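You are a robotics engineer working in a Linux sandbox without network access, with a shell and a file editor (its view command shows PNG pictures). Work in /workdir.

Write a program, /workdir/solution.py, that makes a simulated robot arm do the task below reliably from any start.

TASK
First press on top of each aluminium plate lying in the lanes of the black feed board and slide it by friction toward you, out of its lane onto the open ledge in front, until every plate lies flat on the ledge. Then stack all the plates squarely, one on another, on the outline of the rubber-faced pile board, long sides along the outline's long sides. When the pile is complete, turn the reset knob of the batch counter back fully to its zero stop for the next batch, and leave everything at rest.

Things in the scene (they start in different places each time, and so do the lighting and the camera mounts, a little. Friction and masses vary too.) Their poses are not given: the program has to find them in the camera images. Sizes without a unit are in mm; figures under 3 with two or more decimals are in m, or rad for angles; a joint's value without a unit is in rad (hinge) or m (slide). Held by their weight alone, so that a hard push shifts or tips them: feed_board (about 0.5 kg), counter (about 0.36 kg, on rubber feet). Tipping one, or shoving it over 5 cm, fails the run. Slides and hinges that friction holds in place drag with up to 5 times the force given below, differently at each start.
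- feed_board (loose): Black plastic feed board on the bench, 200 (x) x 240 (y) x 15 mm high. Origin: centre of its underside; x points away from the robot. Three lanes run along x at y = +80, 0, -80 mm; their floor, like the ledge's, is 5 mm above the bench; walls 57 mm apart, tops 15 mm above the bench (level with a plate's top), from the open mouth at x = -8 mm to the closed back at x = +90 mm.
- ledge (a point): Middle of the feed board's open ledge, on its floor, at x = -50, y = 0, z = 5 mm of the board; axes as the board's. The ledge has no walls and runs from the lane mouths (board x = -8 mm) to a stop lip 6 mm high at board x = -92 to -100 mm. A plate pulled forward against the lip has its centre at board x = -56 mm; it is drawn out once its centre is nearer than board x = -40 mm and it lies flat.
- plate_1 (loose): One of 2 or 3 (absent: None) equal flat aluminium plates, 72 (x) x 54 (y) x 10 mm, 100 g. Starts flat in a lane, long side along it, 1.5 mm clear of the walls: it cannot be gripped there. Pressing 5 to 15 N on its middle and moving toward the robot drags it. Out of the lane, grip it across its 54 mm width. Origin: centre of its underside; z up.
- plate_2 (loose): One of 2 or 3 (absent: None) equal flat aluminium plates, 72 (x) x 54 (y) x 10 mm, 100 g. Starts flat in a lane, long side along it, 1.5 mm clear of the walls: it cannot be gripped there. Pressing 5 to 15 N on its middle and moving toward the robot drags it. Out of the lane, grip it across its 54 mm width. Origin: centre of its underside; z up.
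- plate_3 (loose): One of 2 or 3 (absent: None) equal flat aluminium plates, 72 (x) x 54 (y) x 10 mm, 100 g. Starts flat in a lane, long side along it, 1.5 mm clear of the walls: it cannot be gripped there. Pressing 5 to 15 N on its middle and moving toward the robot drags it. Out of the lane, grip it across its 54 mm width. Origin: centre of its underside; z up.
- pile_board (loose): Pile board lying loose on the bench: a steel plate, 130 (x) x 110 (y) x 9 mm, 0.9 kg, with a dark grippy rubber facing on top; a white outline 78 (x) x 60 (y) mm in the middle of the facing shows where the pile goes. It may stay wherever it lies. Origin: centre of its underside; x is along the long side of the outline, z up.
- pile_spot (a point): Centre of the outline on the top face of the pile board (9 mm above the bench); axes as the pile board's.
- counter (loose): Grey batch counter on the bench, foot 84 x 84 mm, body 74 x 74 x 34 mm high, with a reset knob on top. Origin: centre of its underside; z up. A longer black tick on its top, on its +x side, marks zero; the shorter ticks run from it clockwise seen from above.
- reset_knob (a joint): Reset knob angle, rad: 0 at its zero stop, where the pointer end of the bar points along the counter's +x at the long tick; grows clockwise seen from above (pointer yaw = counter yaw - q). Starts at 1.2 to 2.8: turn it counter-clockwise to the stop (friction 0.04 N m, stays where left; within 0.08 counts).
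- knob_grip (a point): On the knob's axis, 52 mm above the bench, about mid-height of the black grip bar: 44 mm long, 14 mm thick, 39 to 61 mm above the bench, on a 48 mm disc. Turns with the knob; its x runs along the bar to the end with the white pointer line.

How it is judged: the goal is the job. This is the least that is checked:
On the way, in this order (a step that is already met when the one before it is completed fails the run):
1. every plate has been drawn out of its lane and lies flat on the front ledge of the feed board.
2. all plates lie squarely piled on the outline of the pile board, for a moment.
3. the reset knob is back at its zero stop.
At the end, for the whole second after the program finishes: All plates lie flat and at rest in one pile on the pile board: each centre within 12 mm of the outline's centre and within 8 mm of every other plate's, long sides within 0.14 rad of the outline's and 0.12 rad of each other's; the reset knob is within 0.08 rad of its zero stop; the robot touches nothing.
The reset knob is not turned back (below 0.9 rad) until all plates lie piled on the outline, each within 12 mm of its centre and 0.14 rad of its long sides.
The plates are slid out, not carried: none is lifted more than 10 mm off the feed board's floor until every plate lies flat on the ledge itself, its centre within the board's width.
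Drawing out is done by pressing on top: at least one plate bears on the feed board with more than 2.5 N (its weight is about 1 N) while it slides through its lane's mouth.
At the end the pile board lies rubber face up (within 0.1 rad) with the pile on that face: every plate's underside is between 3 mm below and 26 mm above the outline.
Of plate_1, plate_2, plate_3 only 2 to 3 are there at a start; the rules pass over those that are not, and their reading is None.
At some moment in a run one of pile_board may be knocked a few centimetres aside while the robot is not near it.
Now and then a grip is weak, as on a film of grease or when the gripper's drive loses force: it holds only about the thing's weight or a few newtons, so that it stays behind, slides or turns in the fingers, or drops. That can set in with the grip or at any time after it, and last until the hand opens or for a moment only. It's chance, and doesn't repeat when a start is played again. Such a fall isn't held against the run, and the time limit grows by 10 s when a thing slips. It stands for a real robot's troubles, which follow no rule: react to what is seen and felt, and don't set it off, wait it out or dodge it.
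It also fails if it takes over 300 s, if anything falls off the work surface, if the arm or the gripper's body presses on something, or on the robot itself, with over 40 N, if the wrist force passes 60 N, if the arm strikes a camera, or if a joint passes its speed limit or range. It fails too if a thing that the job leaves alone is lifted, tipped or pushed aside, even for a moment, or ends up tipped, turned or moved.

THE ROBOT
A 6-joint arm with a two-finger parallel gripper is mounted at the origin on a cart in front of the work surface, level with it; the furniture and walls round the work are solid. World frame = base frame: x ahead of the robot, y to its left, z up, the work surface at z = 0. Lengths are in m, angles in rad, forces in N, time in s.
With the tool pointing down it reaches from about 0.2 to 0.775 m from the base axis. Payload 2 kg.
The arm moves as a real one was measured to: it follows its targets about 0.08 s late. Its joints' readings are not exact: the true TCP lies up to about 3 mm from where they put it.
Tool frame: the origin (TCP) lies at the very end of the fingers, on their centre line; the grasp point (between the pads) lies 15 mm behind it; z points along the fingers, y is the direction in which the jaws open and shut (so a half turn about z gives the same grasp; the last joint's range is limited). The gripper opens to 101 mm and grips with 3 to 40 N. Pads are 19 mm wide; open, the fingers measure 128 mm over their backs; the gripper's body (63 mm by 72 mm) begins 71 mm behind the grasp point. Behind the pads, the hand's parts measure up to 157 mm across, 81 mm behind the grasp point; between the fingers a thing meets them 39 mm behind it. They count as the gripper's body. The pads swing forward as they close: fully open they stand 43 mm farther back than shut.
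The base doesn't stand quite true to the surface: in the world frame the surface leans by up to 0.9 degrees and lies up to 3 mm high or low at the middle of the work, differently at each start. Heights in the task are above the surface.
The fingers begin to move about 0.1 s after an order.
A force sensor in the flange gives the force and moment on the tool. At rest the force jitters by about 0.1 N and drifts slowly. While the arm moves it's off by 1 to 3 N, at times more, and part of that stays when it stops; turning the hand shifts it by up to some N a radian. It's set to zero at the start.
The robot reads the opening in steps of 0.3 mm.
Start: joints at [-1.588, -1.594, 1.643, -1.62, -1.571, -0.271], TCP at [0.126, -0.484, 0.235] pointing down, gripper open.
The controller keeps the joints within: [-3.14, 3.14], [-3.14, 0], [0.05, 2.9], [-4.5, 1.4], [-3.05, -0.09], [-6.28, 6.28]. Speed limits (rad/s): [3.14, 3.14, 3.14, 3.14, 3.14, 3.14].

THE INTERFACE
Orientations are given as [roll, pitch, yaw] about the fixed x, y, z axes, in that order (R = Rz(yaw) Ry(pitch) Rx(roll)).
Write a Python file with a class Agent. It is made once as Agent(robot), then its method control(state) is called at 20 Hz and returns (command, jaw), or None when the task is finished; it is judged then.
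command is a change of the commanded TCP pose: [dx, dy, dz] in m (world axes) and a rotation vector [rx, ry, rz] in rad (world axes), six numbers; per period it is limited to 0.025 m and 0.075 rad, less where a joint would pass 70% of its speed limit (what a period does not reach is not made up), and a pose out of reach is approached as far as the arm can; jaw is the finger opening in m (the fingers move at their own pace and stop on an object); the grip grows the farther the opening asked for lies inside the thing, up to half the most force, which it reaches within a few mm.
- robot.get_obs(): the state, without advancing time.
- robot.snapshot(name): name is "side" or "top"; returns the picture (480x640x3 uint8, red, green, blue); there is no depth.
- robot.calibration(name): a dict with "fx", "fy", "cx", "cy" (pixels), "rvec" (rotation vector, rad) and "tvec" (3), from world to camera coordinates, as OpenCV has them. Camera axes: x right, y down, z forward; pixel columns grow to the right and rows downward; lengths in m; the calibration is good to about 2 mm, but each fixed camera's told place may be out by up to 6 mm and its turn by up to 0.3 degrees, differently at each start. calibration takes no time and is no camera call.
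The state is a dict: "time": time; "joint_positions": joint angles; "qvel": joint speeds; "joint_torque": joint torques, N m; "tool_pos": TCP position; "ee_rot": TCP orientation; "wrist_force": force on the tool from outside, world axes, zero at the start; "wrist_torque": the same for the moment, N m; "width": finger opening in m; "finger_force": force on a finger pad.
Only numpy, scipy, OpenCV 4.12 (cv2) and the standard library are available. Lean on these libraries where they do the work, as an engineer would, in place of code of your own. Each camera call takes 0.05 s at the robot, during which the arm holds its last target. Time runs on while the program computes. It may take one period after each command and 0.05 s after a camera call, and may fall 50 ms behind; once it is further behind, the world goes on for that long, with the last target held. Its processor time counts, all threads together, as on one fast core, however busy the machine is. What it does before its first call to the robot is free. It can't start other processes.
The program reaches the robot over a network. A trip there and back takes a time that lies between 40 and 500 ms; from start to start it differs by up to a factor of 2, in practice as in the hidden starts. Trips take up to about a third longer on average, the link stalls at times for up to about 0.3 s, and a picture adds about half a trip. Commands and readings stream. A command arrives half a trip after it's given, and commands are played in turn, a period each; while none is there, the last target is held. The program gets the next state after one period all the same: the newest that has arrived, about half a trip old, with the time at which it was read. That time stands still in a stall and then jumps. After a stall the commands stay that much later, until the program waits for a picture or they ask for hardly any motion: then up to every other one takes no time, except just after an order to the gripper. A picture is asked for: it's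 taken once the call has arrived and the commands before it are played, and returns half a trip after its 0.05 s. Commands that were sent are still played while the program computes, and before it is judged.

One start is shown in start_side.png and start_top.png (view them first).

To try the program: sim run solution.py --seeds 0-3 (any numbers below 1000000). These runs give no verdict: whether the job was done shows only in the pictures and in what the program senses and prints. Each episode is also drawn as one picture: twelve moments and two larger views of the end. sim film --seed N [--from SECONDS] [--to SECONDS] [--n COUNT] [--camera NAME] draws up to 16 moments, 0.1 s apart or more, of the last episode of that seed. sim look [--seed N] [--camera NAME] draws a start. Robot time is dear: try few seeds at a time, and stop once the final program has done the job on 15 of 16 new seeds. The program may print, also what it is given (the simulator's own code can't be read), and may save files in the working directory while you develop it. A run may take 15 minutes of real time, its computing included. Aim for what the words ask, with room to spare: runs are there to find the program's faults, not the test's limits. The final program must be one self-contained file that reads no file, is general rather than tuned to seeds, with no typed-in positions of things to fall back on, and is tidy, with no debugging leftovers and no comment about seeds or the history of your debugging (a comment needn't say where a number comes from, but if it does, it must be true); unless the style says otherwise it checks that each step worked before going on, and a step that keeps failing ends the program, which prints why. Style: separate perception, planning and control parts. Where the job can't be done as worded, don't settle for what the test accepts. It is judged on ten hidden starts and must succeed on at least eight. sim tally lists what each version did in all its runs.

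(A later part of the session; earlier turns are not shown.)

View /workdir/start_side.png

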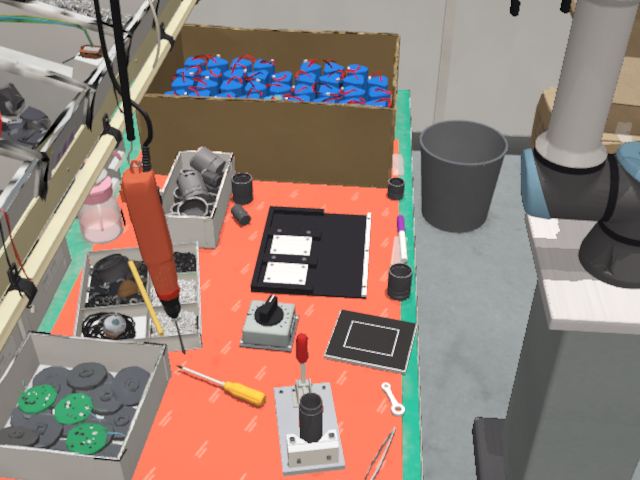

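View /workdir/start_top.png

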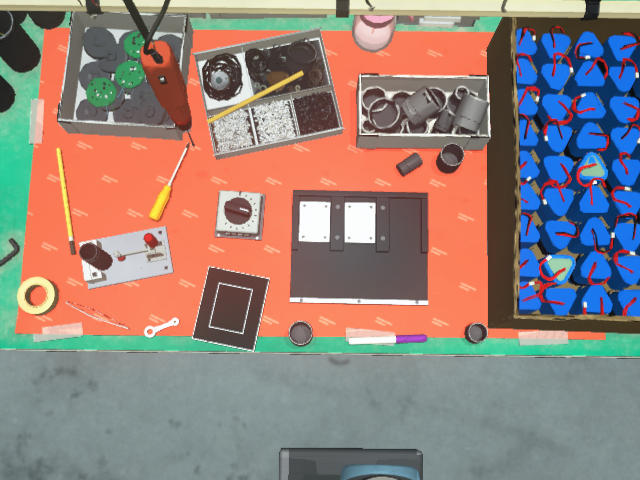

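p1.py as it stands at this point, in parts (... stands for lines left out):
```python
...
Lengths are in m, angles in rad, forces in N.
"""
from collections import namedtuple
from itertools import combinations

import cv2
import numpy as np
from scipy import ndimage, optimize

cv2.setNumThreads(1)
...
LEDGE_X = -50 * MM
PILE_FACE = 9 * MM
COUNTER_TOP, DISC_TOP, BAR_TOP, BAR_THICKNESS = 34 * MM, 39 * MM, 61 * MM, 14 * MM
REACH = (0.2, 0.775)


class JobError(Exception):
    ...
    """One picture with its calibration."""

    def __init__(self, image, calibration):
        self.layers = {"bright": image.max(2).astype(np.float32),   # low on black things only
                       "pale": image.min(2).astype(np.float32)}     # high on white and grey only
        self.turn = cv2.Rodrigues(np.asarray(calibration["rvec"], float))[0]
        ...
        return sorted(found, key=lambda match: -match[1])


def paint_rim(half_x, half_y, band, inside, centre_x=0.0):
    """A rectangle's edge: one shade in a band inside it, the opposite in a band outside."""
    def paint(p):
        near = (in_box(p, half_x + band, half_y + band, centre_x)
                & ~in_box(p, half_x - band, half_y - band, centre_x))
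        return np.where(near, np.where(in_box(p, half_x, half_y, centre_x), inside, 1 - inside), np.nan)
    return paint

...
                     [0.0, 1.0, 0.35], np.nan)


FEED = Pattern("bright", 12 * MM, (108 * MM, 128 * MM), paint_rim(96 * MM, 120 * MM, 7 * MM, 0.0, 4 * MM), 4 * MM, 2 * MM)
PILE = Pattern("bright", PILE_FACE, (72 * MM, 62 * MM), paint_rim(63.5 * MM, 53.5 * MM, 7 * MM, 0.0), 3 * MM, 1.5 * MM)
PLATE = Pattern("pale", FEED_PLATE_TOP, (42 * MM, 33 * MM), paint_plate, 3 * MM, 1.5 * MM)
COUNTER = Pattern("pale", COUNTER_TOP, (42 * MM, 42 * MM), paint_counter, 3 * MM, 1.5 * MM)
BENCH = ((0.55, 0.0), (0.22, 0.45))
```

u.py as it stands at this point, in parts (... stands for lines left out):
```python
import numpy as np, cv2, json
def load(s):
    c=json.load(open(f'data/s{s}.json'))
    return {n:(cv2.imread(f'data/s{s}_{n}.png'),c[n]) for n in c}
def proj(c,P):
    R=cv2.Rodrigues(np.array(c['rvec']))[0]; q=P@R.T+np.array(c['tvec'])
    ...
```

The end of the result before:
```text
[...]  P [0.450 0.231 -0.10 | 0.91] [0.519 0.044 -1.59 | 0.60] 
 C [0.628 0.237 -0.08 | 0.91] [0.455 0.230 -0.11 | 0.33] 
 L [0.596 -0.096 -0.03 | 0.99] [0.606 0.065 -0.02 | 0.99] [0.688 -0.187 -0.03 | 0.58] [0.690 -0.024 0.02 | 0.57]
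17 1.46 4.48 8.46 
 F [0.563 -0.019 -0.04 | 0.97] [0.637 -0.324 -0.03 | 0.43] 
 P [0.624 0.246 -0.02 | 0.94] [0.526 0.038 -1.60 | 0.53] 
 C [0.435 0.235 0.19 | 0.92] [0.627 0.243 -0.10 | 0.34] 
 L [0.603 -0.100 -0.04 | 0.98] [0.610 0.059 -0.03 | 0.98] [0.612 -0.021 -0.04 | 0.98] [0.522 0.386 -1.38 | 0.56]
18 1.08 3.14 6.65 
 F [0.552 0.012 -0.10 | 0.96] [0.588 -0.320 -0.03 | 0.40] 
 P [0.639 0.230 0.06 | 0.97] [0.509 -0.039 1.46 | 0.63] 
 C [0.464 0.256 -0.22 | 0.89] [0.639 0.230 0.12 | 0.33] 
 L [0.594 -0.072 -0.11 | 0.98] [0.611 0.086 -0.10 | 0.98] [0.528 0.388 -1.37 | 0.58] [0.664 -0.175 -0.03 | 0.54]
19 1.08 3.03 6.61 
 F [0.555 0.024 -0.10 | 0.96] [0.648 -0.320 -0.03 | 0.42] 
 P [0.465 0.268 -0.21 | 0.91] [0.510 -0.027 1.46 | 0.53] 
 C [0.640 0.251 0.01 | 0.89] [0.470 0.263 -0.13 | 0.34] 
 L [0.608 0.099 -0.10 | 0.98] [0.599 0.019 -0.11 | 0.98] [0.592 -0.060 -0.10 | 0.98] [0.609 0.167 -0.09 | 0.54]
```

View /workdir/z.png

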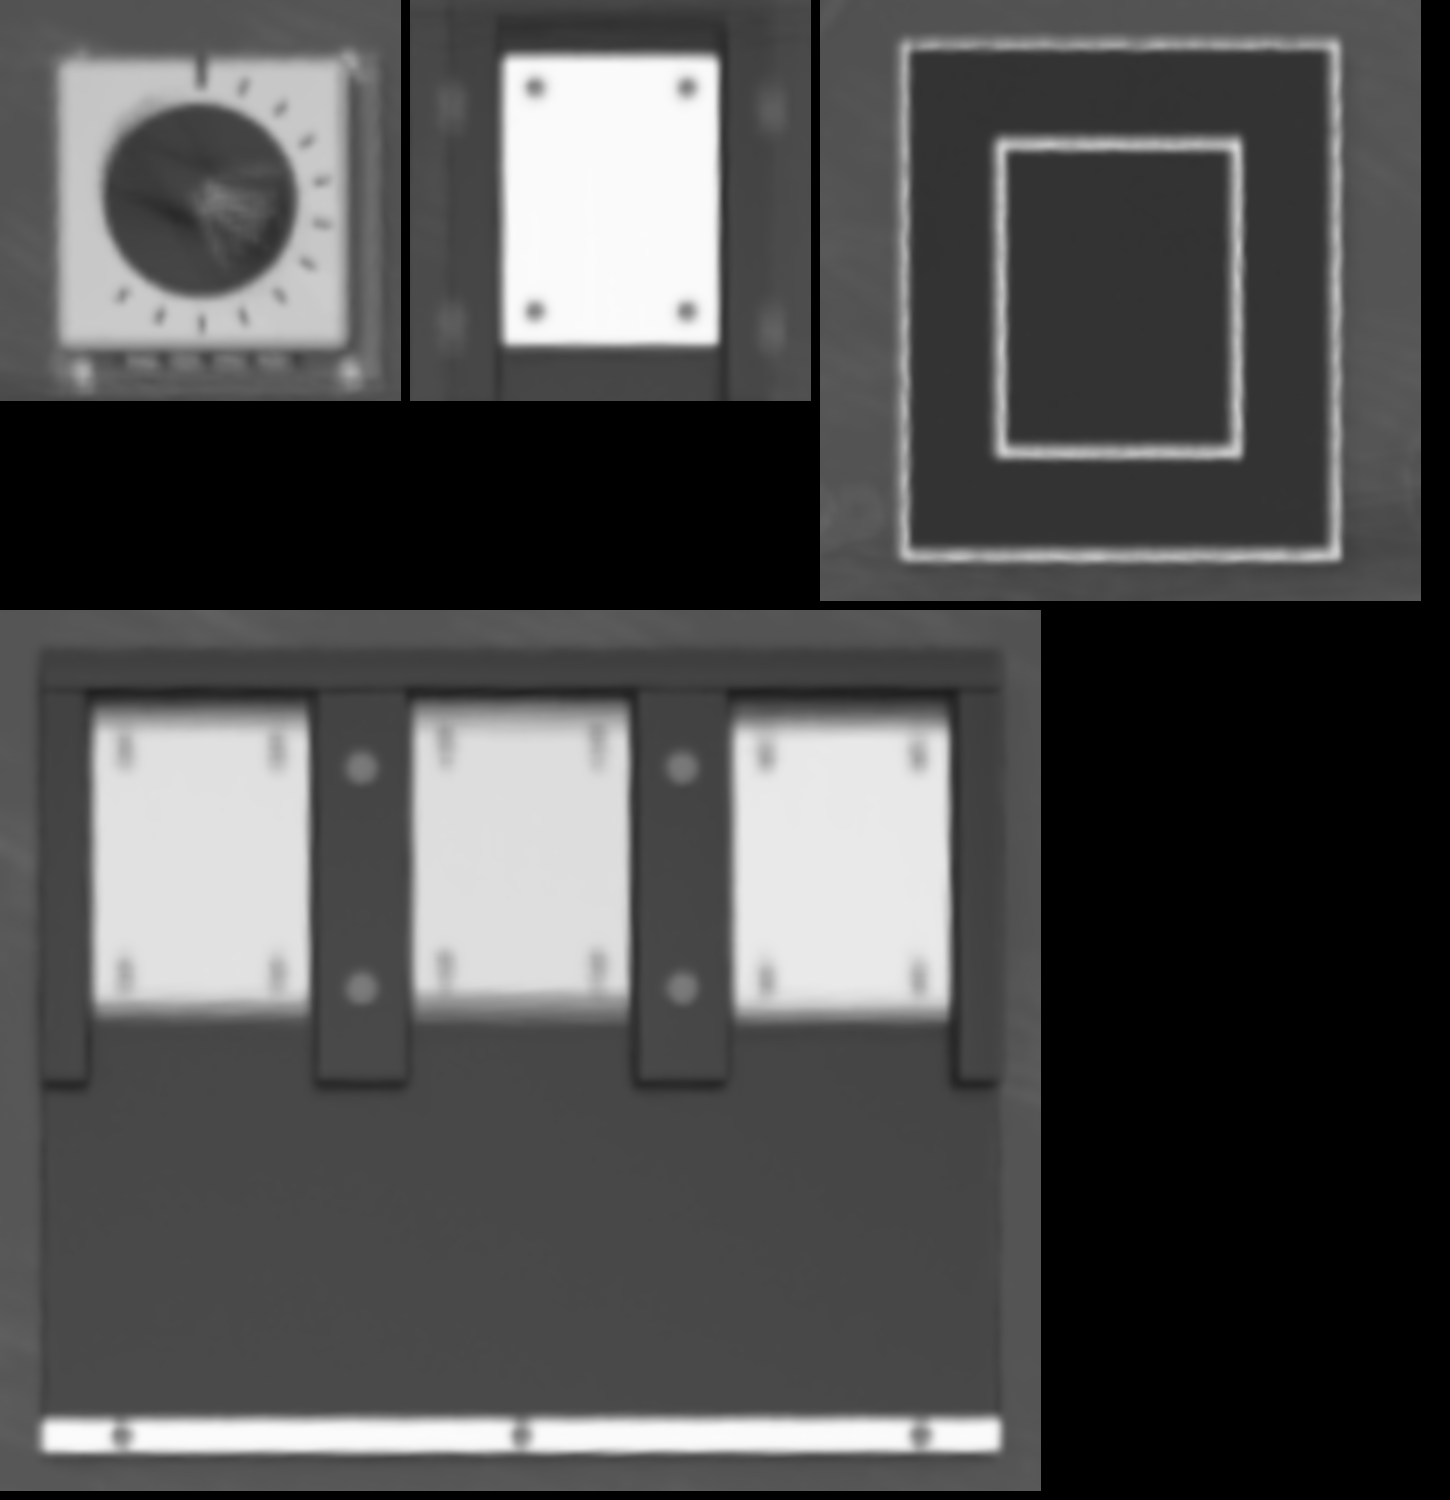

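```bash
cd /workdir; python3 - <<'E'
src=open('p1.py').read()
head=src[:src.index('FEED = Pattern(')]
head=head.replace('''REACH = (0.2, 0.775)
''','''
# The hand.
REACH = 0.775
PAD_HALF = np.array([9.5, 11.0]) * MM       # half the footprint of the shut fingertips
LINK, LINK_OFFSET = 55 * MM, 3.3 * MM       # the fingers' swing, fitted to touches at several openings
STIFFNESS = 25 / MM                         # of the arm pressing down, on the high side
PERIOD = 0.05
''').replace('REACH[1]','REACH').replace('''        self.layers = {''','''        self.image = image
        self.layers = {''')
body='''FEED = Pattern("bright", 12 * MM, (108 * MM, 128 * MM),
               paint_rim(96 * MM, 120 * MM, 8 * MM, centre_x=4 * MM), 7 * MM, 2.5 * MM)
PILE = Pattern("bright", PILE_FACE, (72 * MM, 62 * MM), paint_rim(63 * MM, 53 * MM, 8 * MM), 6 * MM, 1.5 * MM)
PLATE = Pattern("pale", FEED_PLATE_TOP, (42 * MM, 33 * MM), paint_plate, 5 * MM, 1.5 * MM)
COUNTER = Pattern("pale", COUNTER_TOP, (42 * MM, 42 * MM), paint_counter, 6 * MM, 1.5 * MM)
BENCH = ((0.55, 0.0), (0.22, 0.45))         # centre and half size of the part within reach
GOOD_MATCH = 0.72


def locate(view, pattern, name, yaws, last=None):
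    """A thing's pose: at or near where it last was if it is still there, or anywhere on the bench."""
    if last is not None:
        pose, score = pattern.refine(view, last)
        if score < 0.85:
            pose, score = pattern.search(view, last.yaw + np.arange(-0.6, 0.61, 0.1), last.xy, (0.09, 0.09))[0]
    if last is None or score < GOOD_MATCH:
        pose, score = pattern.search(view, yaws, *BENCH, count=2)[0]
    if score < GOOD_MATCH:
        raise JobError(f"the {name} is not to be seen")
    return pose


def find_feed_board(view, last=None):
    return locate(view, FEED, "feed board", np.arange(-0.6, 0.61, 0.08), last)


def find_pile_board(view, last=None):
    return locate(view, PILE, "pile board", np.arange(-np.pi / 2, np.pi / 2, 0.14), last)


def find_counter(view, last=None):
    """The counter's pose; the long tick tells which side of its square top is +x."""
    pose = locate(view, COUNTER, "counter", np.arange(-np.pi / 4, np.pi / 4, 0.2), last)
    tick = grid((33.5 * MM, 0), (2 * MM, 0.5 * MM), 0.5 * MM)
    sides = [pose._replace(yaw=wrap(pose.yaw + k * np.pi / 2)) for k in range(4)]
    return min(sides, key=lambda side: view.sample("pale", side.to_world(tick), COUNTER_TOP).mean())


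def knob_angle(view, counter):
    """The knob's angle from its zero stop, read from the white pointer line."""
    line = grid((13 * MM, 0), (7 * MM, 0.5 * MM), 0.5 * MM).reshape(-1, 2)
    angles = np.arange(-0.6, 3.6, 0.01)
    points = np.array([counter._replace(yaw=counter.yaw - q).to_world(line) for q in angles])
    shine = view.sample("pale", points, BAR_TOP).mean(1)
    peak = shine.argmax()
    weight = np.clip(shine - (shine[peak] + np.median(shine)) / 2, 0, None) * (abs(angles - angles[peak]) < 0.4)
    return np.average(angles, weights=weight)


def find_plates(view):
    """Plates whose top is in full view, known by their four holes; as if they lay on the feed board."""
    cells = grid(*BENCH, MM)
    pale = view.sample("pale", cells, FEED_PLATE_TOP)
    filled = cv2.morphologyEx(pale, cv2.MORPH_CLOSE, cv2.getStructuringElement(cv2.MORPH_ELLIPSE, (9, 9)))
    depth = cv2.GaussianBlur((filled - pale) / np.maximum(filled, 1), (0, 0), 1.0)
    labels, count = ndimage.label((depth > 0.09) & (filled > 125))
    centres = np.reshape(ndimage.center_of_mass(depth, labels, range(1, count + 1)), (-1, 2))
    holes = cells[0, 0] + centres * MM
    tree = spatial.KDTree(holes)
    diagonal = 2 * np.linalg.norm(PLATE_HOLES[0])
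    face = grid((0, 0), (22 * MM, 22 * MM), 2 * MM)
    candidates = []
    for i, j in tree.query_pairs(diagonal + 3 * MM):
        span = holes[i] - holes[j]
        if np.linalg.norm(span) < diagonal - 4 * MM:
            continue
        yaw = np.arctan2(span[1], span[0]) - np.arctan2(PLATE_HOLES[0, 1], PLATE_HOLES[0, 0])
        misses, nearest = tree.query(Pose(*(holes[i] + holes[j]) / 2, yaw).to_world(PLATE_HOLES))
        if misses.max() > 4 * MM:
            continue
        centre = holes[nearest].mean(0)
        yaw = np.angle(np.vdot(PLATE_HOLES @ (1, 1j), (holes[nearest] - centre) @ (1, 1j)))
        pose = Pose(*centre, wrap(yaw, np.pi))
        if np.percentile(view.sample("pale", pose.to_world(face), FEED_PLATE_TOP), 3) > 125:
            candidates.append((misses.sum(), pose))
    plates = []
    for _, pose in sorted(candidates):
        if np.linalg.norm(pose.xy) < REACH and apart(pose.xy, plates, 45 * MM):
            plates.append(pose)
    return plates


def find_other_plates(view, known):
    """Plates that show no holes, known by their shape alone."""
    matches = PLATE.search(view, np.arange(-np.pi / 2, np.pi / 2, 0.2), *BENCH, count=len(known) + 3)
    return [pose for pose, score in matches if score > GOOD_MATCH and apart(pose.xy, known, 45 * MM)]


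def apart(xy, poses, distance):
    return all(np.linalg.norm(xy - pose.xy) > distance for pose in poses)


def at_height(view, plate, top):
    """The true pose of a plate found as if on the feed board, given the height of its top."""
    return Pose(*view.along_sight(plate.xy, FEED_PLATE_TOP, top), plate.yaw)


def sticks_out(view, board, top):
    """Whether any metal shows on the pile board's rubber outside a square pile of the given height."""
    local = grid((0, 0), (57 * MM, 47 * MM), MM).reshape(-1, 2)
    points = board.to_world(local)
    for z in (PILE_FACE, top):
        points = points[~in_box(board.to_local(view.along_sight(points, PILE_FACE, z)), 43 * MM, 34 * MM)]
    pale = view.sample("pale", points, PILE_FACE)
    return np.sum(pale > np.median(pale) + 70) > 40


def find_fingertips(view, plate, hand_yaw):
    """Where the shut fingertips stand on a plate, from its centre, by their dark shape against it."""
    points = plate.to_world(grid((0, 0), (33 * MM, 24 * MM), 1.5 * MM).reshape(-1, 2))
    pale = view.sample("pale", points, FEED_PLATE_TOP)
    black, white = np.percentile(pale, (2, 95))
    if black > 0.45 * white:
        return None
    lit = np.clip((pale - black) / (0.5 * (white - black)), 0, 1)       # a shadow counts as lit
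    hand = plate._replace(yaw=hand_yaw)
    points = hand.to_local(points)
    toward_eye = hand.to_local(view.eye[:2])
    across = np.array([-toward_eye[1], toward_eye[0]]) / np.linalg.norm(toward_eye)
    normals = np.vstack([np.diag(np.sign(toward_eye)), across, -across])

    def misfit(place):
        outside = ((points - place * MM) @ normals.T - abs(normals) @ PAD_HALF).max(1)
        return np.mean((np.clip(0.5 + outside / (3 * MM), 0, 1) - lit) ** 2)

    place = optimize.brute(misfit, ((-24, 24), (-24, 24)), Ns=17)
    near_edge = place[1] * MM * np.sign(toward_eye[1]) + PAD_HALF[1]
    if misfit(place) > 0.08 or near_edge > 22 * MM:
        return None
    return rotation(hand_yaw) @ place * MM


def find_clutter(view):
    """Points of the bench that do not have the bench's own colour."""
    cells = grid(*BENCH, 5 * MM)
    uv = view.pixels(cells, 0.0).astype(np.float32)
    colour = cv2.remap(view.image, uv, None, cv2.INTER_LINEAR).astype(float) + 1
    hue = colour / colour.sum(2, keepdims=True)
    vivid = hue[np.ptp(hue, axis=2) > 0.1]
    other = np.linalg.norm(hue - np.median(vivid, 0), axis=2) > 0.13
    return cells[ndimage.binary_opening(other, np.ones((3, 3)))]


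# ========================================================================== planning

TRAVEL_Z = 80 * MM                          # clears the counter and the small things on the bench
LOOKOUT = (0.31, 0.0, 0.10)                 # the arm hides nothing from the top camera here


def tip_rise(opening):
    """How far the fingertips stand behind the TCP at an opening."""
    return np.sqrt(LINK ** 2 - LINK_OFFSET ** 2) - np.sqrt(LINK ** 2 - (opening / 2 + LINK_OFFSET) ** 2)


class BenchModel:
    """What touches have taught about the robot's frame: the bench's height and the camera's offset."""

    def __init__(self):
        self.levels, self.offsets = [], []

    def note_level(self, xy, z):
        self.levels.append((np.array(xy), z))

    def level(self, xy):
        """The bench's height at a place, and how far out that may be."""
        if not self.levels:
            return 0.0, 11 * MM
        where, z = min(reversed(self.levels), key=lambda level: np.linalg.norm(level[0] - xy))
        return z, 2 * MM + 0.022 * np.linalg.norm(where - xy)

    def aim(self, xy):
        """Where to send the TCP so that it arrives at a place seen by the top camera."""
        return xy + (np.median(self.offsets, 0) if self.offsets else 0)


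def ledge_spot(feed, plate):
    """The place on the ledge in front of the lane nearest to a plate."""
    y = feed.to_local(plate.xy)[1]
    return feed.to_world((LEDGE_X, min(LANES_Y, key=lambda lane: abs(lane - y))))


def free_ledge_spot(feed, plates):
    spots = [Pose(*feed.to_world((LEDGE_X, y)), feed.yaw) for y in LANES_Y]
    return max(spots, key=lambda spot: min([np.linalg.norm(spot.xy - p.xy) for p in plates], default=0))


def in_lanes(feed, plate):
    """Whether a plate's centre is over the lanes, or so near them that it may still be between walls."""
    x, y = feed.to_local(plate.xy)
    return -44 * MM < x < 100 * MM and abs(y) < 120 * MM


def on_ledge(feed, plate):
    x, y = feed.to_local(plate.xy)
    return -59 * MM < x <= -44 * MM and abs(y) < 110 * MM


def near_pile(board, plate):
    return np.linalg.norm(plate.xy - board.xy) < 65 * MM


def squarely_on(board, plate):
    return np.linalg.norm(plate.xy - board.xy) < 4 * MM and abs(wrap(plate.yaw - board.yaw, np.pi)) < 0.055


def pile_top(count):
    return PILE_FACE + count * PLATE_THICKNESS


def carrying_route(start, goal, clutter, feed, board):
    """A way point that keeps a carried plate over flat ground, where it could be picked up again."""
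    on_feed = in_box(feed.to_local(clutter), 108 * MM, 128 * MM)
    over_lanes = in_box(feed.to_local(clutter), 45 * MM, 120 * MM, centre_x=55 * MM)
    on_board = in_box(board.to_local(clutter), 72 * MM, 62 * MM)
    tree = spatial.KDTree(clutter[~on_board & (over_lanes | ~on_feed)])
    steps = np.linspace(0, 1, 12)[:, None]

    def cost(via):
        total = 0.0
        for a, b in ((start, via), (via, goal)):
            nearness = np.clip(1 - tree.query(a + steps * (b - a))[0] / (60 * MM), 0, 1)
            total += np.linalg.norm(b - a) * (1 + 20 * np.mean(nearness ** 2))
        return total

    return min(grid((start + goal) / 2, abs(goal - start) / 2 + 40 * MM, 20 * MM).reshape(-1, 2), key=cost)


def knob_start_yaw(counter, angle):
    """The hand's heading for gripping the bar such that the turn passes through straight ahead."""
    return wrap(counter.yaw - angle / 2, np.pi) - angle / 2


# =========================================================================== control

class Arm:
    """Motions of the downward-pointing hand, as generators of one command per period.

    Readings come late and contact is stiff, so near contact the target is never allowed more
    than a short lead over the latest reading: that bounds the force whatever the link does.
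    """

    def __init__(self, state):
        self.state = state
        self.target = np.array(state["tool_pos"], float)
        self.yaw = float(state["ee_rot"][2])
        self.jaw = float(state["width"])
        self.zero = 0.0

    @property
    def position(self):
        return np.asarray(self.state["tool_pos"])

    @property
    def yaw_lag(self):
        return wrap(self.yaw - self.state["ee_rot"][2])

    @property
    def load(self):
        """The force with which the hand presses down."""
        return self.state["wrist_force"][2] - self.zero

    def step(self, target=None, yaw=None):
        target = self.target if target is None else np.array(target, float)
        yaw = self.yaw if yaw is None else yaw
        command = np.r_[target - self.target, 0, 0, yaw - self.yaw]
        self.target, self.yaw = target, yaw
        return command, self.jaw

    def step_z(self, z):
        return self.step((*self.target[:2], z))

    def wait(self, seconds):
        """Hold still for a time by the readings' clock; returns the readings."""
        end, states = self.state["time"] + seconds, []
        while self.state["time"] < end:
            yield self.step()
            states.append(self.state)
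        return states

    def glide(self, *points, yaw=None, speed=0.25):
        """Move smoothly through free space; a middle point rounds the way. False if something is hit."""
        path = np.array([self.target, *points], float)
        turn = 0.0 if yaw is None else yaw - self.yaw
        length = np.linalg.norm(np.diff(path, axis=0), axis=1).sum()
        duration = max(1.5 * length / min(speed * 1.5, 0.42), 1.5 * abs(turn) / 1.2, np.sqrt(6 * length / 1.2))
        s = np.linspace(0, 1, int(duration / PERIOD) + 2)[1:]
        s = s * s * (3 - 2 * s)
        knots = np.r_[0, np.cumsum(np.linalg.norm(np.diff(path, axis=0), axis=1) + 1e-9)]
        curve = interpolate.PchipInterpolator(knots / knots[-1], path)
        rising, start_yaw, force = path[-1, 2] > path[0, 2] + MM, self.yaw, np.array(self.state["wrist_force"])
        for point, share in zip(curve(s), s):
            if not rising and np.linalg.norm(self.state["wrist_force"] - force) > 15 + 6 * min(abs(turn), 2):
                yield self.step(self.target + np.clip(self.position + (0, 0, 3 * MM) - self.target, -0.014, 0.014))
                return False
            yield self.step(point, start_yaw + share * turn)
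        return True

    def rise(self, z):
        if z > self.target[2]:
            yield from self.glide((*self.target[:2], z))

    def travel(self, xy, yaw, z=TRAVEL_Z, via=None, speed=0.25):
        """Rise to a height and cross to a place."""
        yield from self.rise(z)
        points = [(*p, z) for p in (via, xy) if p is not None]
        if not (yield from self.glide(*points, yaw=yaw, speed=speed)):
            yield from self.rise(self.target[2] + 0.03)
            raise JobError("the hand ran into something on its way")

    def settle(self):
        """Wait until the arm has come to its target, and zero the force there."""
        end = self.state["time"] + 1.5
        while self.state["time"] < end and (np.linalg.norm(self.position - self.target) > 0.4 * MM
                                            or abs(self.yaw_lag) > 0.005):
            yield self.step()
        states = yield from self.wait(0.2)
        self.zero = np.mean([state["wrist_force"][2] for state in states[1:] or states])

    def set_jaw(self, opening):
        """Order an opening and wait until the fingers have reached it or stopped."""
        self.jaw = opening
        start = moved = self.state["time"]
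        width = self.state["width"]
        while abs(self.state["width"] - opening) > 0.5 * MM:
            yield self.step()
            now = self.state["time"]
            if abs(self.state["width"] - width) > 0.5 * MM:
                width, moved = self.state["width"], now
            if now - moved > (0.8 if moved == start else 0.25) or now - start > 3:
                break

    def feel_down(self, lowest, force=4.0):
        """Creep down until the hand presses. Returns the TCP's height then, or None at `lowest`."""
        end = self.state["time"] + 25
        while self.load < force:
            if self.position[2] < lowest + 0.3 * MM or self.state["time"] > end:
                return None
            yield self.step_z(max(lowest, self.position[2] - 0.9 * MM, self.target[2] - 0.3 * MM))
        return self.position[2]

    def touch(self, highest, lowest):
        """Come down quickly to where contact is first possible, then feel for it."""
        zero = self.state["wrist_force"][2]
        if not (yield from self.glide((*self.target[:2], highest), speed=0.12)):
            yield from self.glide(self.position + (0, 0, 5 * MM))
        yield from self.settle()
        if self.zero - zero > 6:                                # already resting on something
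            self.zero = zero
        return (yield from self.feel_down(lowest))

    def press(self, force):
        """Bring the load on a touched thing to about the given force."""
        for _ in range(4):
            states = yield from self.wait(0.35)
            error = np.mean([state["wrist_force"][2] for state in states[-2:]]) - self.zero - force
            if abs(error) < 2:
                break
            yield self.step_z(self.target[2] + error / STIFFNESS)

    def drag(self, shift, force, speed=0.025):
        """Slide the hand along the surface while pressing on it. False if the way is blocked."""
        start, length = self.target[:2].copy(), np.linalg.norm(shift)
        direction, slack = shift / length, self.position[:2] - self.target[:2]
        sideways = np.array(self.state["wrist_force"][:2])
        along, heights = [0.0], [self.target[2]]
        end = self.state["time"] + 5 + 3 * length / speed
        while True:
            reached = (self.position[:2] - slack - start) @ direction
            if along[-1] >= length and reached > length - 1.5 * MM:
                return True
            if (self.load > 30 or self.state["time"] > end
                    or np.linalg.norm(self.state["wrist_force"][:2] - sideways) > 22):
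                return False
            # The reading belongs to the height that was ordered for the place it was taken at.
            wanted = np.interp(reached, along, heights) + (self.load - force) / STIFFNESS
            pace = speed * min(1.0, 0.2 + min(along[-1], length - along[-1]) / (6 * MM))
            along.append(max(along[-1] + 1e-9, min(length, along[-1] + pace * PERIOD, reached + 9 * MM)))
            heights.append(heights[-1] + 0.35 * (wanted - heights[-1]))
            yield self.step((*(start + along[-1] * direction), heights[-1]))

    def turn_to_stop(self, angle, force, widest):
        """Turn counter-clockwise by about `angle`, pressing down, until a stop is felt. False if none is."""
        stop, torques = self.yaw + angle, []
        rest = self.state["wrist_torque"][2]
        end = self.state["time"] + 20
        while self.state["time"] < end and self.state["width"] < widest:
            left = stop - (self.yaw - self.yaw_lag)
            torque = rest - self.state["wrist_torque"][2]
            if left > 0.12:
                torques.append(torque)
            elif torque > (np.median(torques[-12:]) if len(torques) > 12 else 0.2) + 0.12:
                return True
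            if left < -0.2:
                break
            lead = np.clip(0.5 * (left - 0.08), 0.03, 0.25)
            turn = np.clip(lead - self.yaw_lag, 0, min(0.04, 0.004 * (len(torques) + 2)))
            lift = np.clip(0.08 * (self.load - force) / STIFFNESS, -0.05 * MM, 0.1 * MM)
            yield self.step(self.target + (0, 0, lift), self.yaw + turn)
        return False


class Job:
    """The steps of the task, each checked before the next."""

    PRESS = 9.0
    PLATE_OPENING, PLATE_SQUEEZE = 67 * MM, 48.5 * MM
    KNOB_OPENING, KNOB_SQUEEZE = 36 * MM, 6 * MM
    TIP_GAP = 2 * MM                        # between the fingertips and a gripped plate's underside

    def __init__(self, robot, arm):
        self.robot, self.arm, self.bench = robot, arm, BenchModel()
        self.feed = self.board = self.counter = self.clutter = None
        self.total = self.piled = 0
        self.resting = []                   # plates that lie on the ledge as they were left

    def picture(self, name):
        return View(self.robot.snapshot(name), self.robot.calibration(name))

    def look(self):
        """Take the arm out of the way; returns the view from above."""
        yield from self.arm.travel(LOOKOUT[:2], 0.0, LOOKOUT[2])
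        return self.picture("top")

    def run(self):
        top, side = self.picture("top"), self.picture("side")
        self.feed, self.board, self.counter = find_feed_board(top), find_pile_board(top), find_counter(top)
        self.clutter = find_clutter(top)
        self.arm.jaw = 0.0
        yield from self.arm.glide(LOOKOUT, yaw=0.0)
        top = yield from self.draw_out_all(top, side)
        felt_stop = False
        for _ in range(6):
            top = yield from self.pile_all(top)
            self.counter = find_counter(top, self.counter)
            angle = knob_angle(top, self.counter)
            print(f"knob seen at {angle:.3f}")
            if angle < (0.07 if felt_stop else 0.03):
                return
            felt_stop = yield from self.reset_knob(angle)
            top = yield from self.look()
        raise JobError("the knob does not stay at its zero stop")

    # ---- drawing out

    def plates_on_feed_board(self, top):
        self.feed = find_feed_board(top, self.feed)
        plates = find_plates(top)
        if len(plates) < (self.total or len(LANES_Y)):
            plates += find_other_plates(top, plates)
        return [p for p in plates if in_box(self.feed.to_local(p.xy), 100 * MM, 120 * MM)]

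    def draw_out_all(self, top, side):
        plates = self.plates_on_feed_board(top)
        self.total = len(plates)
        if self.total < 2:
            raise JobError("fewer than two plates are to be seen in the lanes")
        for _ in range(4):
            for plate in sorted(plates, key=lambda p: p.y):
                if not on_ledge(self.feed, plate):
                    yield from self.draw_out(plate, side)
            top = yield from self.look()
            plates = self.plates_on_feed_board(top)
            print("plates on the feed board at", [(self.feed.to_local(p.xy) / MM).round(1).tolist() for p in plates])
            if len(plates) == self.total and all(on_ledge(self.feed, p) for p in plates):
                self.resting = plates
                return top
            side = self.picture("side")
        raise JobError("the plates do not all come out onto the ledge")

    def draw_out(self, plate, side=None):
        """Press on a plate and slide it to the ledge; with a clear side view, check the aim first."""
        arm = self.arm
        arm.jaw = 0.0
        over_board = in_box(self.feed.to_local(arm.target[:2]), 100 * MM, 120 * MM) and side is not None
        yield from arm.travel(self.bench.aim(plate.xy), self.feed.yaw, 35 * MM if over_board else TRAVEL_Z)
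        yield from self.press_on(plate, 0.0 if side is not None else PLATE_THICKNESS)
        if side is not None:
            yield from self.centre_on(plate, side)
            self.bench.note_level(plate.xy, arm.position[2] - FEED_PLATE_TOP)
        spot = ledge_spot(self.feed, plate)
        if (yield from arm.drag(spot - plate.xy, self.PRESS)) and side is not None and arm.load > 3:
            self.bench.note_level(spot, arm.position[2] - FEED_PLATE_TOP)
        yield from arm.rise(arm.target[2] + 15 * MM)

    def press_on(self, plate, extra=0.0):
        level, doubt = self.bench.level(plate.xy)
        top = level + FEED_PLATE_TOP
        if (yield from self.arm.touch(top + doubt + extra, top - doubt - extra - 2 * MM)) is None:
            raise JobError("no plate is felt where one is seen")
        yield from self.arm.press(self.PRESS)

    def centre_on(self, plate, side):
        """See where the fingertips stand on the plate, learn the camera's offset, and move to the middle."""
        arm = self.arm
        seen, score = PLATE.search(side, [plate.yaw], plate.xy, (25 * MM, 30 * MM))[0]
        for attempt in range(4):
            miss = find_fingertips(self.picture("side"), seen, arm.yaw) if score > GOOD_MATCH else None
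            print("fingertips off the plate's middle by", None if miss is None else (miss / MM).round(1))
            if miss is not None:
                self.bench.offsets.append(arm.position[:2] - miss - plate.xy)
            if (self.bench.offsets if miss is None else np.linalg.norm(miss) < 5 * MM):
                return
            if miss is None:                # most likely too near the edge that faces the camera
                miss = 9 * MM * (side.eye[:2] - plate.xy) / np.linalg.norm(side.eye[:2] - plate.xy)
            self.bench.note_level(plate.xy, arm.position[2] - FEED_PLATE_TOP)
            yield from arm.travel(arm.target[:2] - miss, arm.yaw, arm.target[2] + 4 * MM)
            yield from self.press_on(plate)
        raise JobError("the fingertips cannot be placed on the middle of a plate")

    # ---- piling

    def survey(self, top):
        """Sort the plates in view into those at the pile and the loose ones."""
        self.board = find_pile_board(top, self.board)
        plates = find_plates(top)
        if sum(not near_pile(self.board, p) for p in plates) + self.piled < self.total:
            plates += find_other_plates(top, plates)
        return ([p for p in plates if near_pile(self.board, p)],
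                [p for p in plates if not near_pile(self.board, p)])

    def is_neat(self, top, at_pile, count):
        """Whether the pile, of `count` plates, is fit to be built on or left."""
        seen = [at_height(top, p, pile_top(count)) for p in at_pile]
        print(f"pile of {count}:", [(*(self.board.to_local(p.xy) / MM).round(1).tolist(),
                                     round(float(wrap(p.yaw - self.board.yaw, np.pi)), 3)) for p in seen])
        return all(squarely_on(self.board, p) for p in seen) and not sticks_out(top, self.board, pile_top(count))

    def pile_all(self, top):
        """Move plates until all are seen and felt to be in one neat pile; returns the last view."""
        failures = 0
        for _ in range(self.total + 9):
            at_pile, loose = self.survey(top)
            count = max(self.total - len(loose), len(at_pile)) if at_pile else 0
            if at_pile and not self.is_neat(top, at_pile, count):
                plate = max(at_pile, key=lambda p: np.linalg.norm(p.xy - self.board.xy))
                height, count = pile_top(count), count - 1
            elif loose:
                plate, height = min(loose, key=lambda p: np.linalg.norm(p.xy - self.board.xy)), FEED_PLATE_TOP
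            elif at_pile and self.piled == self.total:
                return top
            else:
                yield from self.count_by_touch()
                top = yield from self.look()
                continue
            self.piled = min(self.piled, count)
            others = [p for p in loose if p is not plate]
            if (yield from self.pick(top, plate, height, failures)):
                failures = 0
                yield from self.deliver(count, others)
            else:
                failures += 1
                if failures == 6:
                    raise JobError("a plate cannot be gripped")
                if failures % 2 == 0 and in_lanes(self.feed, plate):
                    yield from self.draw_out(plate)
            top = yield from self.look()
            self.feed = find_feed_board(top, self.feed)
        raise JobError("the plates do not come to lie in a neat pile")

    def feel_top(self, xy, yaw, highest):
        """The height above the bench of what lies at a place, by touch."""
        self.arm.jaw = 0.0
        yield from self.arm.travel(self.bench.aim(xy), yaw)
        yield from self.arm.set_jaw(0.0)
        level, doubt = self.bench.level(xy)
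        z = yield from self.arm.touch(level + doubt + highest, level - doubt)
        if z is None:
            raise JobError("nothing is felt where something is seen")
        yield from self.arm.rise(z + 6 * MM)
        return z - level

    def count_by_touch(self):
        height = yield from self.feel_top(self.board.xy, wrap(self.board.yaw, np.pi), pile_top(self.total))
        self.piled = round((height - PILE_FACE) / PLATE_THICKNESS)
        if self.piled != self.total:
            raise JobError(f"{self.piled} of {self.total} plates are in the pile and no other is to be seen")

    def holding(self):
        return abs(self.arm.state["width"] - PLATE_WIDTH) < 3 * MM

    def pick(self, top, plate, height, failures):
        """Grip a plate across its width and lift it. False if it did not come along."""
        arm, yaw = self.arm, wrap(plate.yaw, np.pi)
        undisturbed = not apart(plate.xy, self.resting, 3 * MM)
        self.resting = [p for p in self.resting if apart(p.xy, [plate], 3 * MM)]
        if not undisturbed:
            if not apart(plate.xy, [self.counter], 55 * MM):
                height = BAR_TOP + PLATE_THICKNESS / 2
            height = yield from self.feel_top(at_height(top, plate, height).xy, yaw, height + PLATE_THICKNESS)
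        plate = at_height(top, plate, height)
        grip = plate.to_world(((0, 0, 12, -12, 20, -20)[failures] * MM, 0))
        level = self.bench.level(plate.xy)[0]
        arm.jaw = self.PLATE_OPENING
        yield from arm.travel(self.bench.aim(grip), yaw, TRAVEL_Z if undisturbed else arm.target[2])
        yield from arm.set_jaw(self.PLATE_OPENING)

        # Feel for room beside the plate with the open fingers, then make way for their swing.
        face, rise = level + height, tip_rise(self.PLATE_OPENING)
        tips = face - PLATE_THICKNESS + self.TIP_GAP
        contact = yield from arm.touch(face + 2 * MM - rise, tips - MM - rise)
        if contact is not None:
            tips = max(tips, contact + rise + 1.5 * MM)
        if tips > face - 3 * MM:
            print("no room for the fingers beside the plate")
            yield from arm.rise(TRAVEL_Z)
            return False
        yield from arm.glide((*arm.target[:2], tips - tip_rise(PLATE_WIDTH)))
        yield from arm.set_jaw(self.PLATE_SQUEEZE)
        if self.holding():
            yield from arm.rise(max(TRAVEL_Z - 10 * MM, arm.target[2] + 15 * MM))
            yield from arm.wait(0.3)
            if self.holding():
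                return True
        print("the plate did not come along")
        yield from self.let_go(self.PLATE_OPENING)
        return False

    def deliver(self, count, others):
        """Put the held plate on the pile if that is neat at this moment, or else on the ledge."""
        arm = self.arm
        carry_z = arm.target[2]
        aside = free_ledge_spot(self.feed, others)
        if self.feed.to_local(arm.target[:2])[1] > LANES_Y[0] + 15 * MM:     # the arm may hide the pile
            if not (yield from self.carry(Pose(*self.feed.to_world((LEDGE_X, LANES_Y[0])), self.feed.yaw), carry_z)):
                return
        top = self.picture("top")
        self.board = find_pile_board(top, self.board)
        at_pile = [p for p in find_plates(top) if near_pile(self.board, p)]
        neat = self.is_neat(top, at_pile, count)
        goal, height = (self.board, pile_top(count)) if neat else (aside, FEED_FLOOR)
        if not (yield from self.carry(goal, carry_z)):
            return
        level, doubt = self.bench.level(goal.xy)
        under = tip_rise(PLATE_WIDTH) - self.TIP_GAP            # the plate's underside above the TCP
        lowest = level + (PILE_FACE if neat else height) - doubt - under - 3 * MM
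        contact = yield from arm.touch(level + height + doubt + 2 * MM - under, lowest)
        if contact is not None and self.holding():
            yield from arm.press(5.0)
            underside = arm.position[2] + under
            print(f"set down {(underside - level - height) / MM:.1f} mm from the expected height")
            if not neat:
                self.resting.append(aside)
            elif abs(underside - level - height) < max(doubt, 4 * MM):
                self.piled = count + 1
                self.bench.note_level(goal.xy, underside - height)
        yield from self.let_go(self.PLATE_OPENING)

    def carry(self, goal, z):
        """Take the held plate over a place. False if it was lost on the way."""
        arm = self.arm
        aim = self.bench.aim(goal.xy)
        via = carrying_route(arm.target[:2], aim, self.clutter, self.feed, self.board)
        yield from arm.travel(aim, wrap(goal.yaw, np.pi), z, via, speed=0.17)
        if not self.holding():
            print("the plate was lost on the way")
        return self.holding()

    def let_go(self, opening):
        yield from self.arm.set_jaw(opening)
        yield from self.arm.rise(TRAVEL_Z)

    # ---- resetting the counter

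    def reset_knob(self, angle):
        """Grip the bar and turn it back, pressing down so that the counter stays. True if the stop is felt."""
        arm, counter = self.arm, self.counter
        arm.jaw = self.KNOB_OPENING
        yield from arm.travel(self.bench.aim(counter.xy), knob_start_yaw(counter, angle), LOOKOUT[2])
        level, doubt = self.bench.level(counter.xy)
        rise = tip_rise(self.KNOB_OPENING)
        disc = level + DISC_TOP - rise
        contact = yield from arm.touch(disc + doubt, disc - doubt)
        felt_stop = False
        if contact is not None and contact < disc + doubt + 2 * MM:
            yield from arm.rise(contact + rise + 2.5 * MM - tip_rise(BAR_THICKNESS))
            yield from arm.settle()
            yield from arm.set_jaw(self.KNOB_SQUEEZE)
            if abs(arm.state["width"] - BAR_THICKNESS) < 3 * MM:
                yield from arm.feel_down(arm.target[2] - 4 * MM)
                felt_stop = yield from arm.turn_to_stop(angle, self.PRESS, BAR_THICKNESS + 5 * MM)
        print("the knob's stop was felt" if felt_stop else "the knob's stop was not felt")
        yield from self.let_go(self.KNOB_OPENING)
        return felt_stop


class Agent:
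    TIME_LIMIT = 295.0

    def __init__(self, robot):
        self.arm = Arm(robot.get_obs())
        self.job = Job(robot, self.arm)
        self.commands = self.attempt()

    def attempt(self):
        try:
            yield from self.job.run()
            print("done")
        except JobError as error:
            print("giving up:", error)
            yield from self.arm.rise(TRAVEL_Z)
        yield from self.arm.settle()

    def control(self, state):
        self.arm.state = state
        if state["time"] > self.TIME_LIMIT:
            print("giving up: out of time")
            return None
        return next(self.commands, None)
'''
head=head.replace('from itertools import combinations\n','').replace('from scipy import ndimage, optimize','from scipy import interpolate, ndimage, optimize, spatial')
head=head.replace('''def paint_rim(half_x, half_y, band, inside, centre_x=0.0):
    """A rectangle's edge: one shade in a band inside it, the opposite in a band outside."""''','''def paint_rim(half_x, half_y, band, centre_x=0.0):
    """A dark rectangle's edge: dark in a band inside it, bright in a band outside."""''').replace('centre_x), inside, 1 - inside)','centre_x), 0.0, 1.0)')
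open('solution.py','w').write(head+body)
E
cat > t2.py <<'E'
from solution import *
import json,time,pickle
def views(s):
    c=json.load(open(f'data/s{s}.json'))
    return {n:View(cv2.imread(f'data/s{s}_{n}.png')[...,::-1].copy(),c[n]) for n in c}
if __name__=='__main__':
  ims=[]
  for s in range(20):
    V=views(s);v=V['top'];t=time.time()
    f=find_feed_board(v);b=find_pile_board(v);c=find_counter(v);t1=time.time();q=knob_angle(v,c);P=find_plates(v);t2=time.time();O=find_other_plates(v,[]);t3=time.time()
    cl=find_clutter(v);via=carrying_route(f.to_world((-.05,0)),b.xy,cl,f,b);t4=time.time()
    S=[PLATE.search(V['side'],[p.yaw],p.xy,(.025,.03))[0] for p in P]
    cs=COUNTER.refine(V['side'],Pose(*(c.xy+S[0][0].xy-P[0].xy),c.yaw))[0]
    print(s,np.round([t1-t,t2-t1,t3-t2,t4-t3],2),np.round(b,3),np.round(c,3),round(q,2),round(knob_angle(V['side'],cs),2),len(P),len(O),sticks_out(v,b,.009),[(f.to_local(p.xy)*1e3).round(1).tolist() for p in P],[(((a.xy-p.xy)*1e3).round(1).tolist(),round(float(k),2)) for (a,k),p in zip(S,P)])
    im=v.image[...,::-1].copy()
    for u in v.pixels(cl,0.): im[int(u[1])%480,int(u[0])%640]=(255,0,0)
    cv2.polylines(im,[v.pixels(np.array([f.to_world((-.05,0)),via,b.xy]),0.).astype(np.int32)],False,(0,255,0),1)
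    cv2.line(im,*[tuple(v.pixels(x,.061).astype(int)) for x in (c.xy,c._replace(yaw=c.yaw-q).to_world((.05,0)))],(0,255,255))
    ims.append(im[130:370,130:490])
  cv2.imwrite('m.png',np.vstack([np.hstack(ims[i*4:i*4+4]) for i in range(5)]))
  log,I,cal=pickle.load(open('e1.pk','rb'))
  V=views(0);P=find_plates(V['top']);p=min(P,key=lambda p:p.y);seen=PLATE.search(V['side'],[p.yaw],p.xy,(.025,.03))[0][0]
  t=time.time();print(p,find_fingertips(View(I['touch'][0]['side'],cal['side']),seen,-.12),time.time()-t)
E
python3 t2.py
```

View /workdir/m.png

```text
0 [2.06 0.43 0.98 0.05] [ 0.455  0.242 -0.192] [ 0.64   0.251 -0.086] 2.77 2.93 2 2 False [[50.2, 80.3], [47.5, 0.1]] [([-8.2, 11.5], 0.97), ([-7.8, 13.1], 0.97)]
1 [2.34 0.34 0.87 0.07] [ 0.622  0.271 -0.112] [0.444 0.243 0.147] 1.65 1.61 2 2 False [[45.2, 79.0], [45.5, -80.5]] [([3.0, -7.3], 0.97), ([2.8, -7.6], 0.96)]
2 [2.24 0.12 0.75 0.09] [0.647 0.257 0.006] [0.459 0.234 0.247] 1.96 1.97 3 3 False [[46.4, -79.6], [44.8, 0.6], [48.1, 80.6]] [([2.2, 19.7], 0.96), ([1.9, 17.1], 0.97), ([1.3, 14.9], 0.97)]
3 [2.17 0.25 0.84 0.07] [0.62  0.233 0.239] [0.464 0.232 0.053] 2.0 2.0 2 2 False [[49.3, -0.1], [46.6, -80.1]] [([-0.2, 1.0], 0.95), ([-0.8, 0.7], 0.95)]
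4 [2.12 0.29 0.8  0.08] [0.627 0.23  0.216] [ 0.442  0.251 -0.007] 1.99 2.01 3 3 False [[50.6, -0.0], [46.1, -79.8], [48.0, 79.8]] [([7.4, 3.4], 0.96), ([8.1, 3.2], 0.95), ([6.7, 3.2], 0.96)]
5 [2.15 0.47 0.83 0.04] [ 0.463  0.227 -0.119] [0.64  0.226 0.216] 1.6 1.56 3 3 False [[42.4, 79.0], [42.5, -0.8], [46.3, -80.1]] [([1.9, 3.3], 0.98), ([2.3, 4.7], 0.98), ([2.8, 6.0], 0.97)]
6 [2.15 0.12 0.57 0.04] [ 0.617  0.244 -0.187] [0.471 0.241 0.024] 1.36 1.36 2 2 False [[49.0, -0.1], [42.4, -80.3]] [([-1.5, 4.1], 0.96), ([-2.1, 4.5], 0.95)]
7 [1.42 0.12 0.59 0.04] [ 0.634  0.228 -0.165] [0.464 0.265 0.018] 2.65 2.74 3 3 False [[44.6, -80.3], [45.2, 79.8], [50.0, -0.3]] [([-1.0, 2.4], 0.97), ([-1.0, 0.1], 0.97), ([-1.0, 1.1], 0.97)]
8 [1.49 0.32 0.63 0.03] [ 0.461  0.249 -0.18 ] [ 0.623  0.234 -0.201] 1.83 1.81 2 2 False [[43.2, -0.0], [43.9, -80.0]] [([-1.2, -10.0], 0.96), ([-1.5, -10.2], 0.94)]
9 [1.49 0.18 0.54 0.03] [0.458 0.257 0.138] [0.652 0.267 0.242] 2.31 2.36 3 3 False [[42.3, 0.0], [49.1, 80.0], [42.1, -80.0]] [([-5.1, 19.0], 0.97), ([-5.6, 18.0], 0.97), ([-4.5, 20.3], 0.96)]
10 [1.7  0.17 0.6  0.04] [0.621 0.266 0.174] [ 0.447  0.264 -0.112] 2.14 2.16 3 3 False [[47.2, 79.6], [46.3, -0.3], [47.7, -80.1]] [([-0.5, 9.6], 0.97), ([-0.2, 10.5], 0.97), ([0.2, 11.6], 0.96)]
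11 [1.45 0.24 0.55 0.03] [ 0.62   0.242 -0.146] [0.46  0.246 0.042] 2.49 2.71 3 3 False [[51.4, 0.7], [48.6, -79.2], [43.5, 80.3]] [([18.6, 2.4], 0.95), ([18.8, 1.9], 0.94), ([18.3, 3.0], 0.95)]
12 [1.65 0.3  0.54 0.04] [0.643 0.264 0.221] [0.45  0.237 0.254] 2.27 2.27 3 3 False [[45.5, 79.8], [43.1, -80.3], [50.9, -0.3]] [([1.7, -3.0], 0.95), ([2.9, -5.1], 0.94), ([2.4, -3.9], 0.95)]
13 [1.51 0.17 0.54 0.04] [0.634 0.256 0.238] [ 0.463  0.237 -0.285] 2.17 2.17 3 3 False [[51.2, -0.2], [42.9, 80.1], [42.8, -80.2]] [([-8.5, -1.5], 0.96), ([-8.6, -2.3], 0.97), ([-8.2, -1.3], 0.96)]
14 [1.46 0.26 0.52 0.03] [0.471 0.243 0.2  ] [ 0.627  0.249 -0.268] 2.62 2.68 3 3 False [[48.3, 79.7], [48.6, -80.7], [46.7, -0.5]] [([6.5, -4.9], 0.96), ([6.3, -5.6], 0.95), ([6.5, -5.1], 0.96)]
15 [1.53 0.22 0.55 0.03] [ 0.471  0.242 -0.013] [ 0.643  0.259 -0.088] 2.12 2.16 2 2 False [[47.7, 79.5], [46.5, -0.3]] [([-3.7, 5.4], 0.98), ([-3.8, 6.8], 0.98)]
16 [1.47 0.22 0.52 0.03] [ 0.451  0.232 -0.102] [ 0.628  0.237 -0.08 ] 2.43 2.46 2 2 False [[48.2, 80.1], [43.8, -80.7]] [([6.4, -3.0], 0.96), ([6.5, -4.5], 0.95)]
17 [1.42 0.14 0.57 0.05] [ 0.625  0.246 -0.028] [0.435 0.235 0.189] 1.84 1.84 3 3 False [[49.4, -0.0], [44.2, 79.9], [42.8, -79.8]] [([4.2, -11.1], 0.96), ([4.0, -11.5], 0.96), ([4.5, -10.7], 0.96)]
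18 [1.42 0.14 0.92 0.08] [0.639 0.23  0.063] [ 0.464  0.256 -0.222] 1.84 1.85 2 2 False [[51.7, 79.9], [51.1, -79.7]] [([-1.5, -0.2], 0.97), ([-1.2, 0.8], 0.96)]
19 [1.76 0.38 0.57 0.03] [ 0.465  0.269 -0.205] [0.64  0.251 0.014] 1.96 1.99 3 3 False [[45.9, -80.1], [45.1, 79.5], [45.0, -0.4]] [([4.2, -2.0], 0.96), ([3.9, -4.0], 0.97), ([4.0, -3.0], 0.97)]
Pose(x=np.float64(0.6115905270020766), y=np.float64(-0.022702955073349365), yaw=np.float64(-0.13093953952956916)) [ 0.00643845 -0.0018943 ] 0.15648818016052246
```

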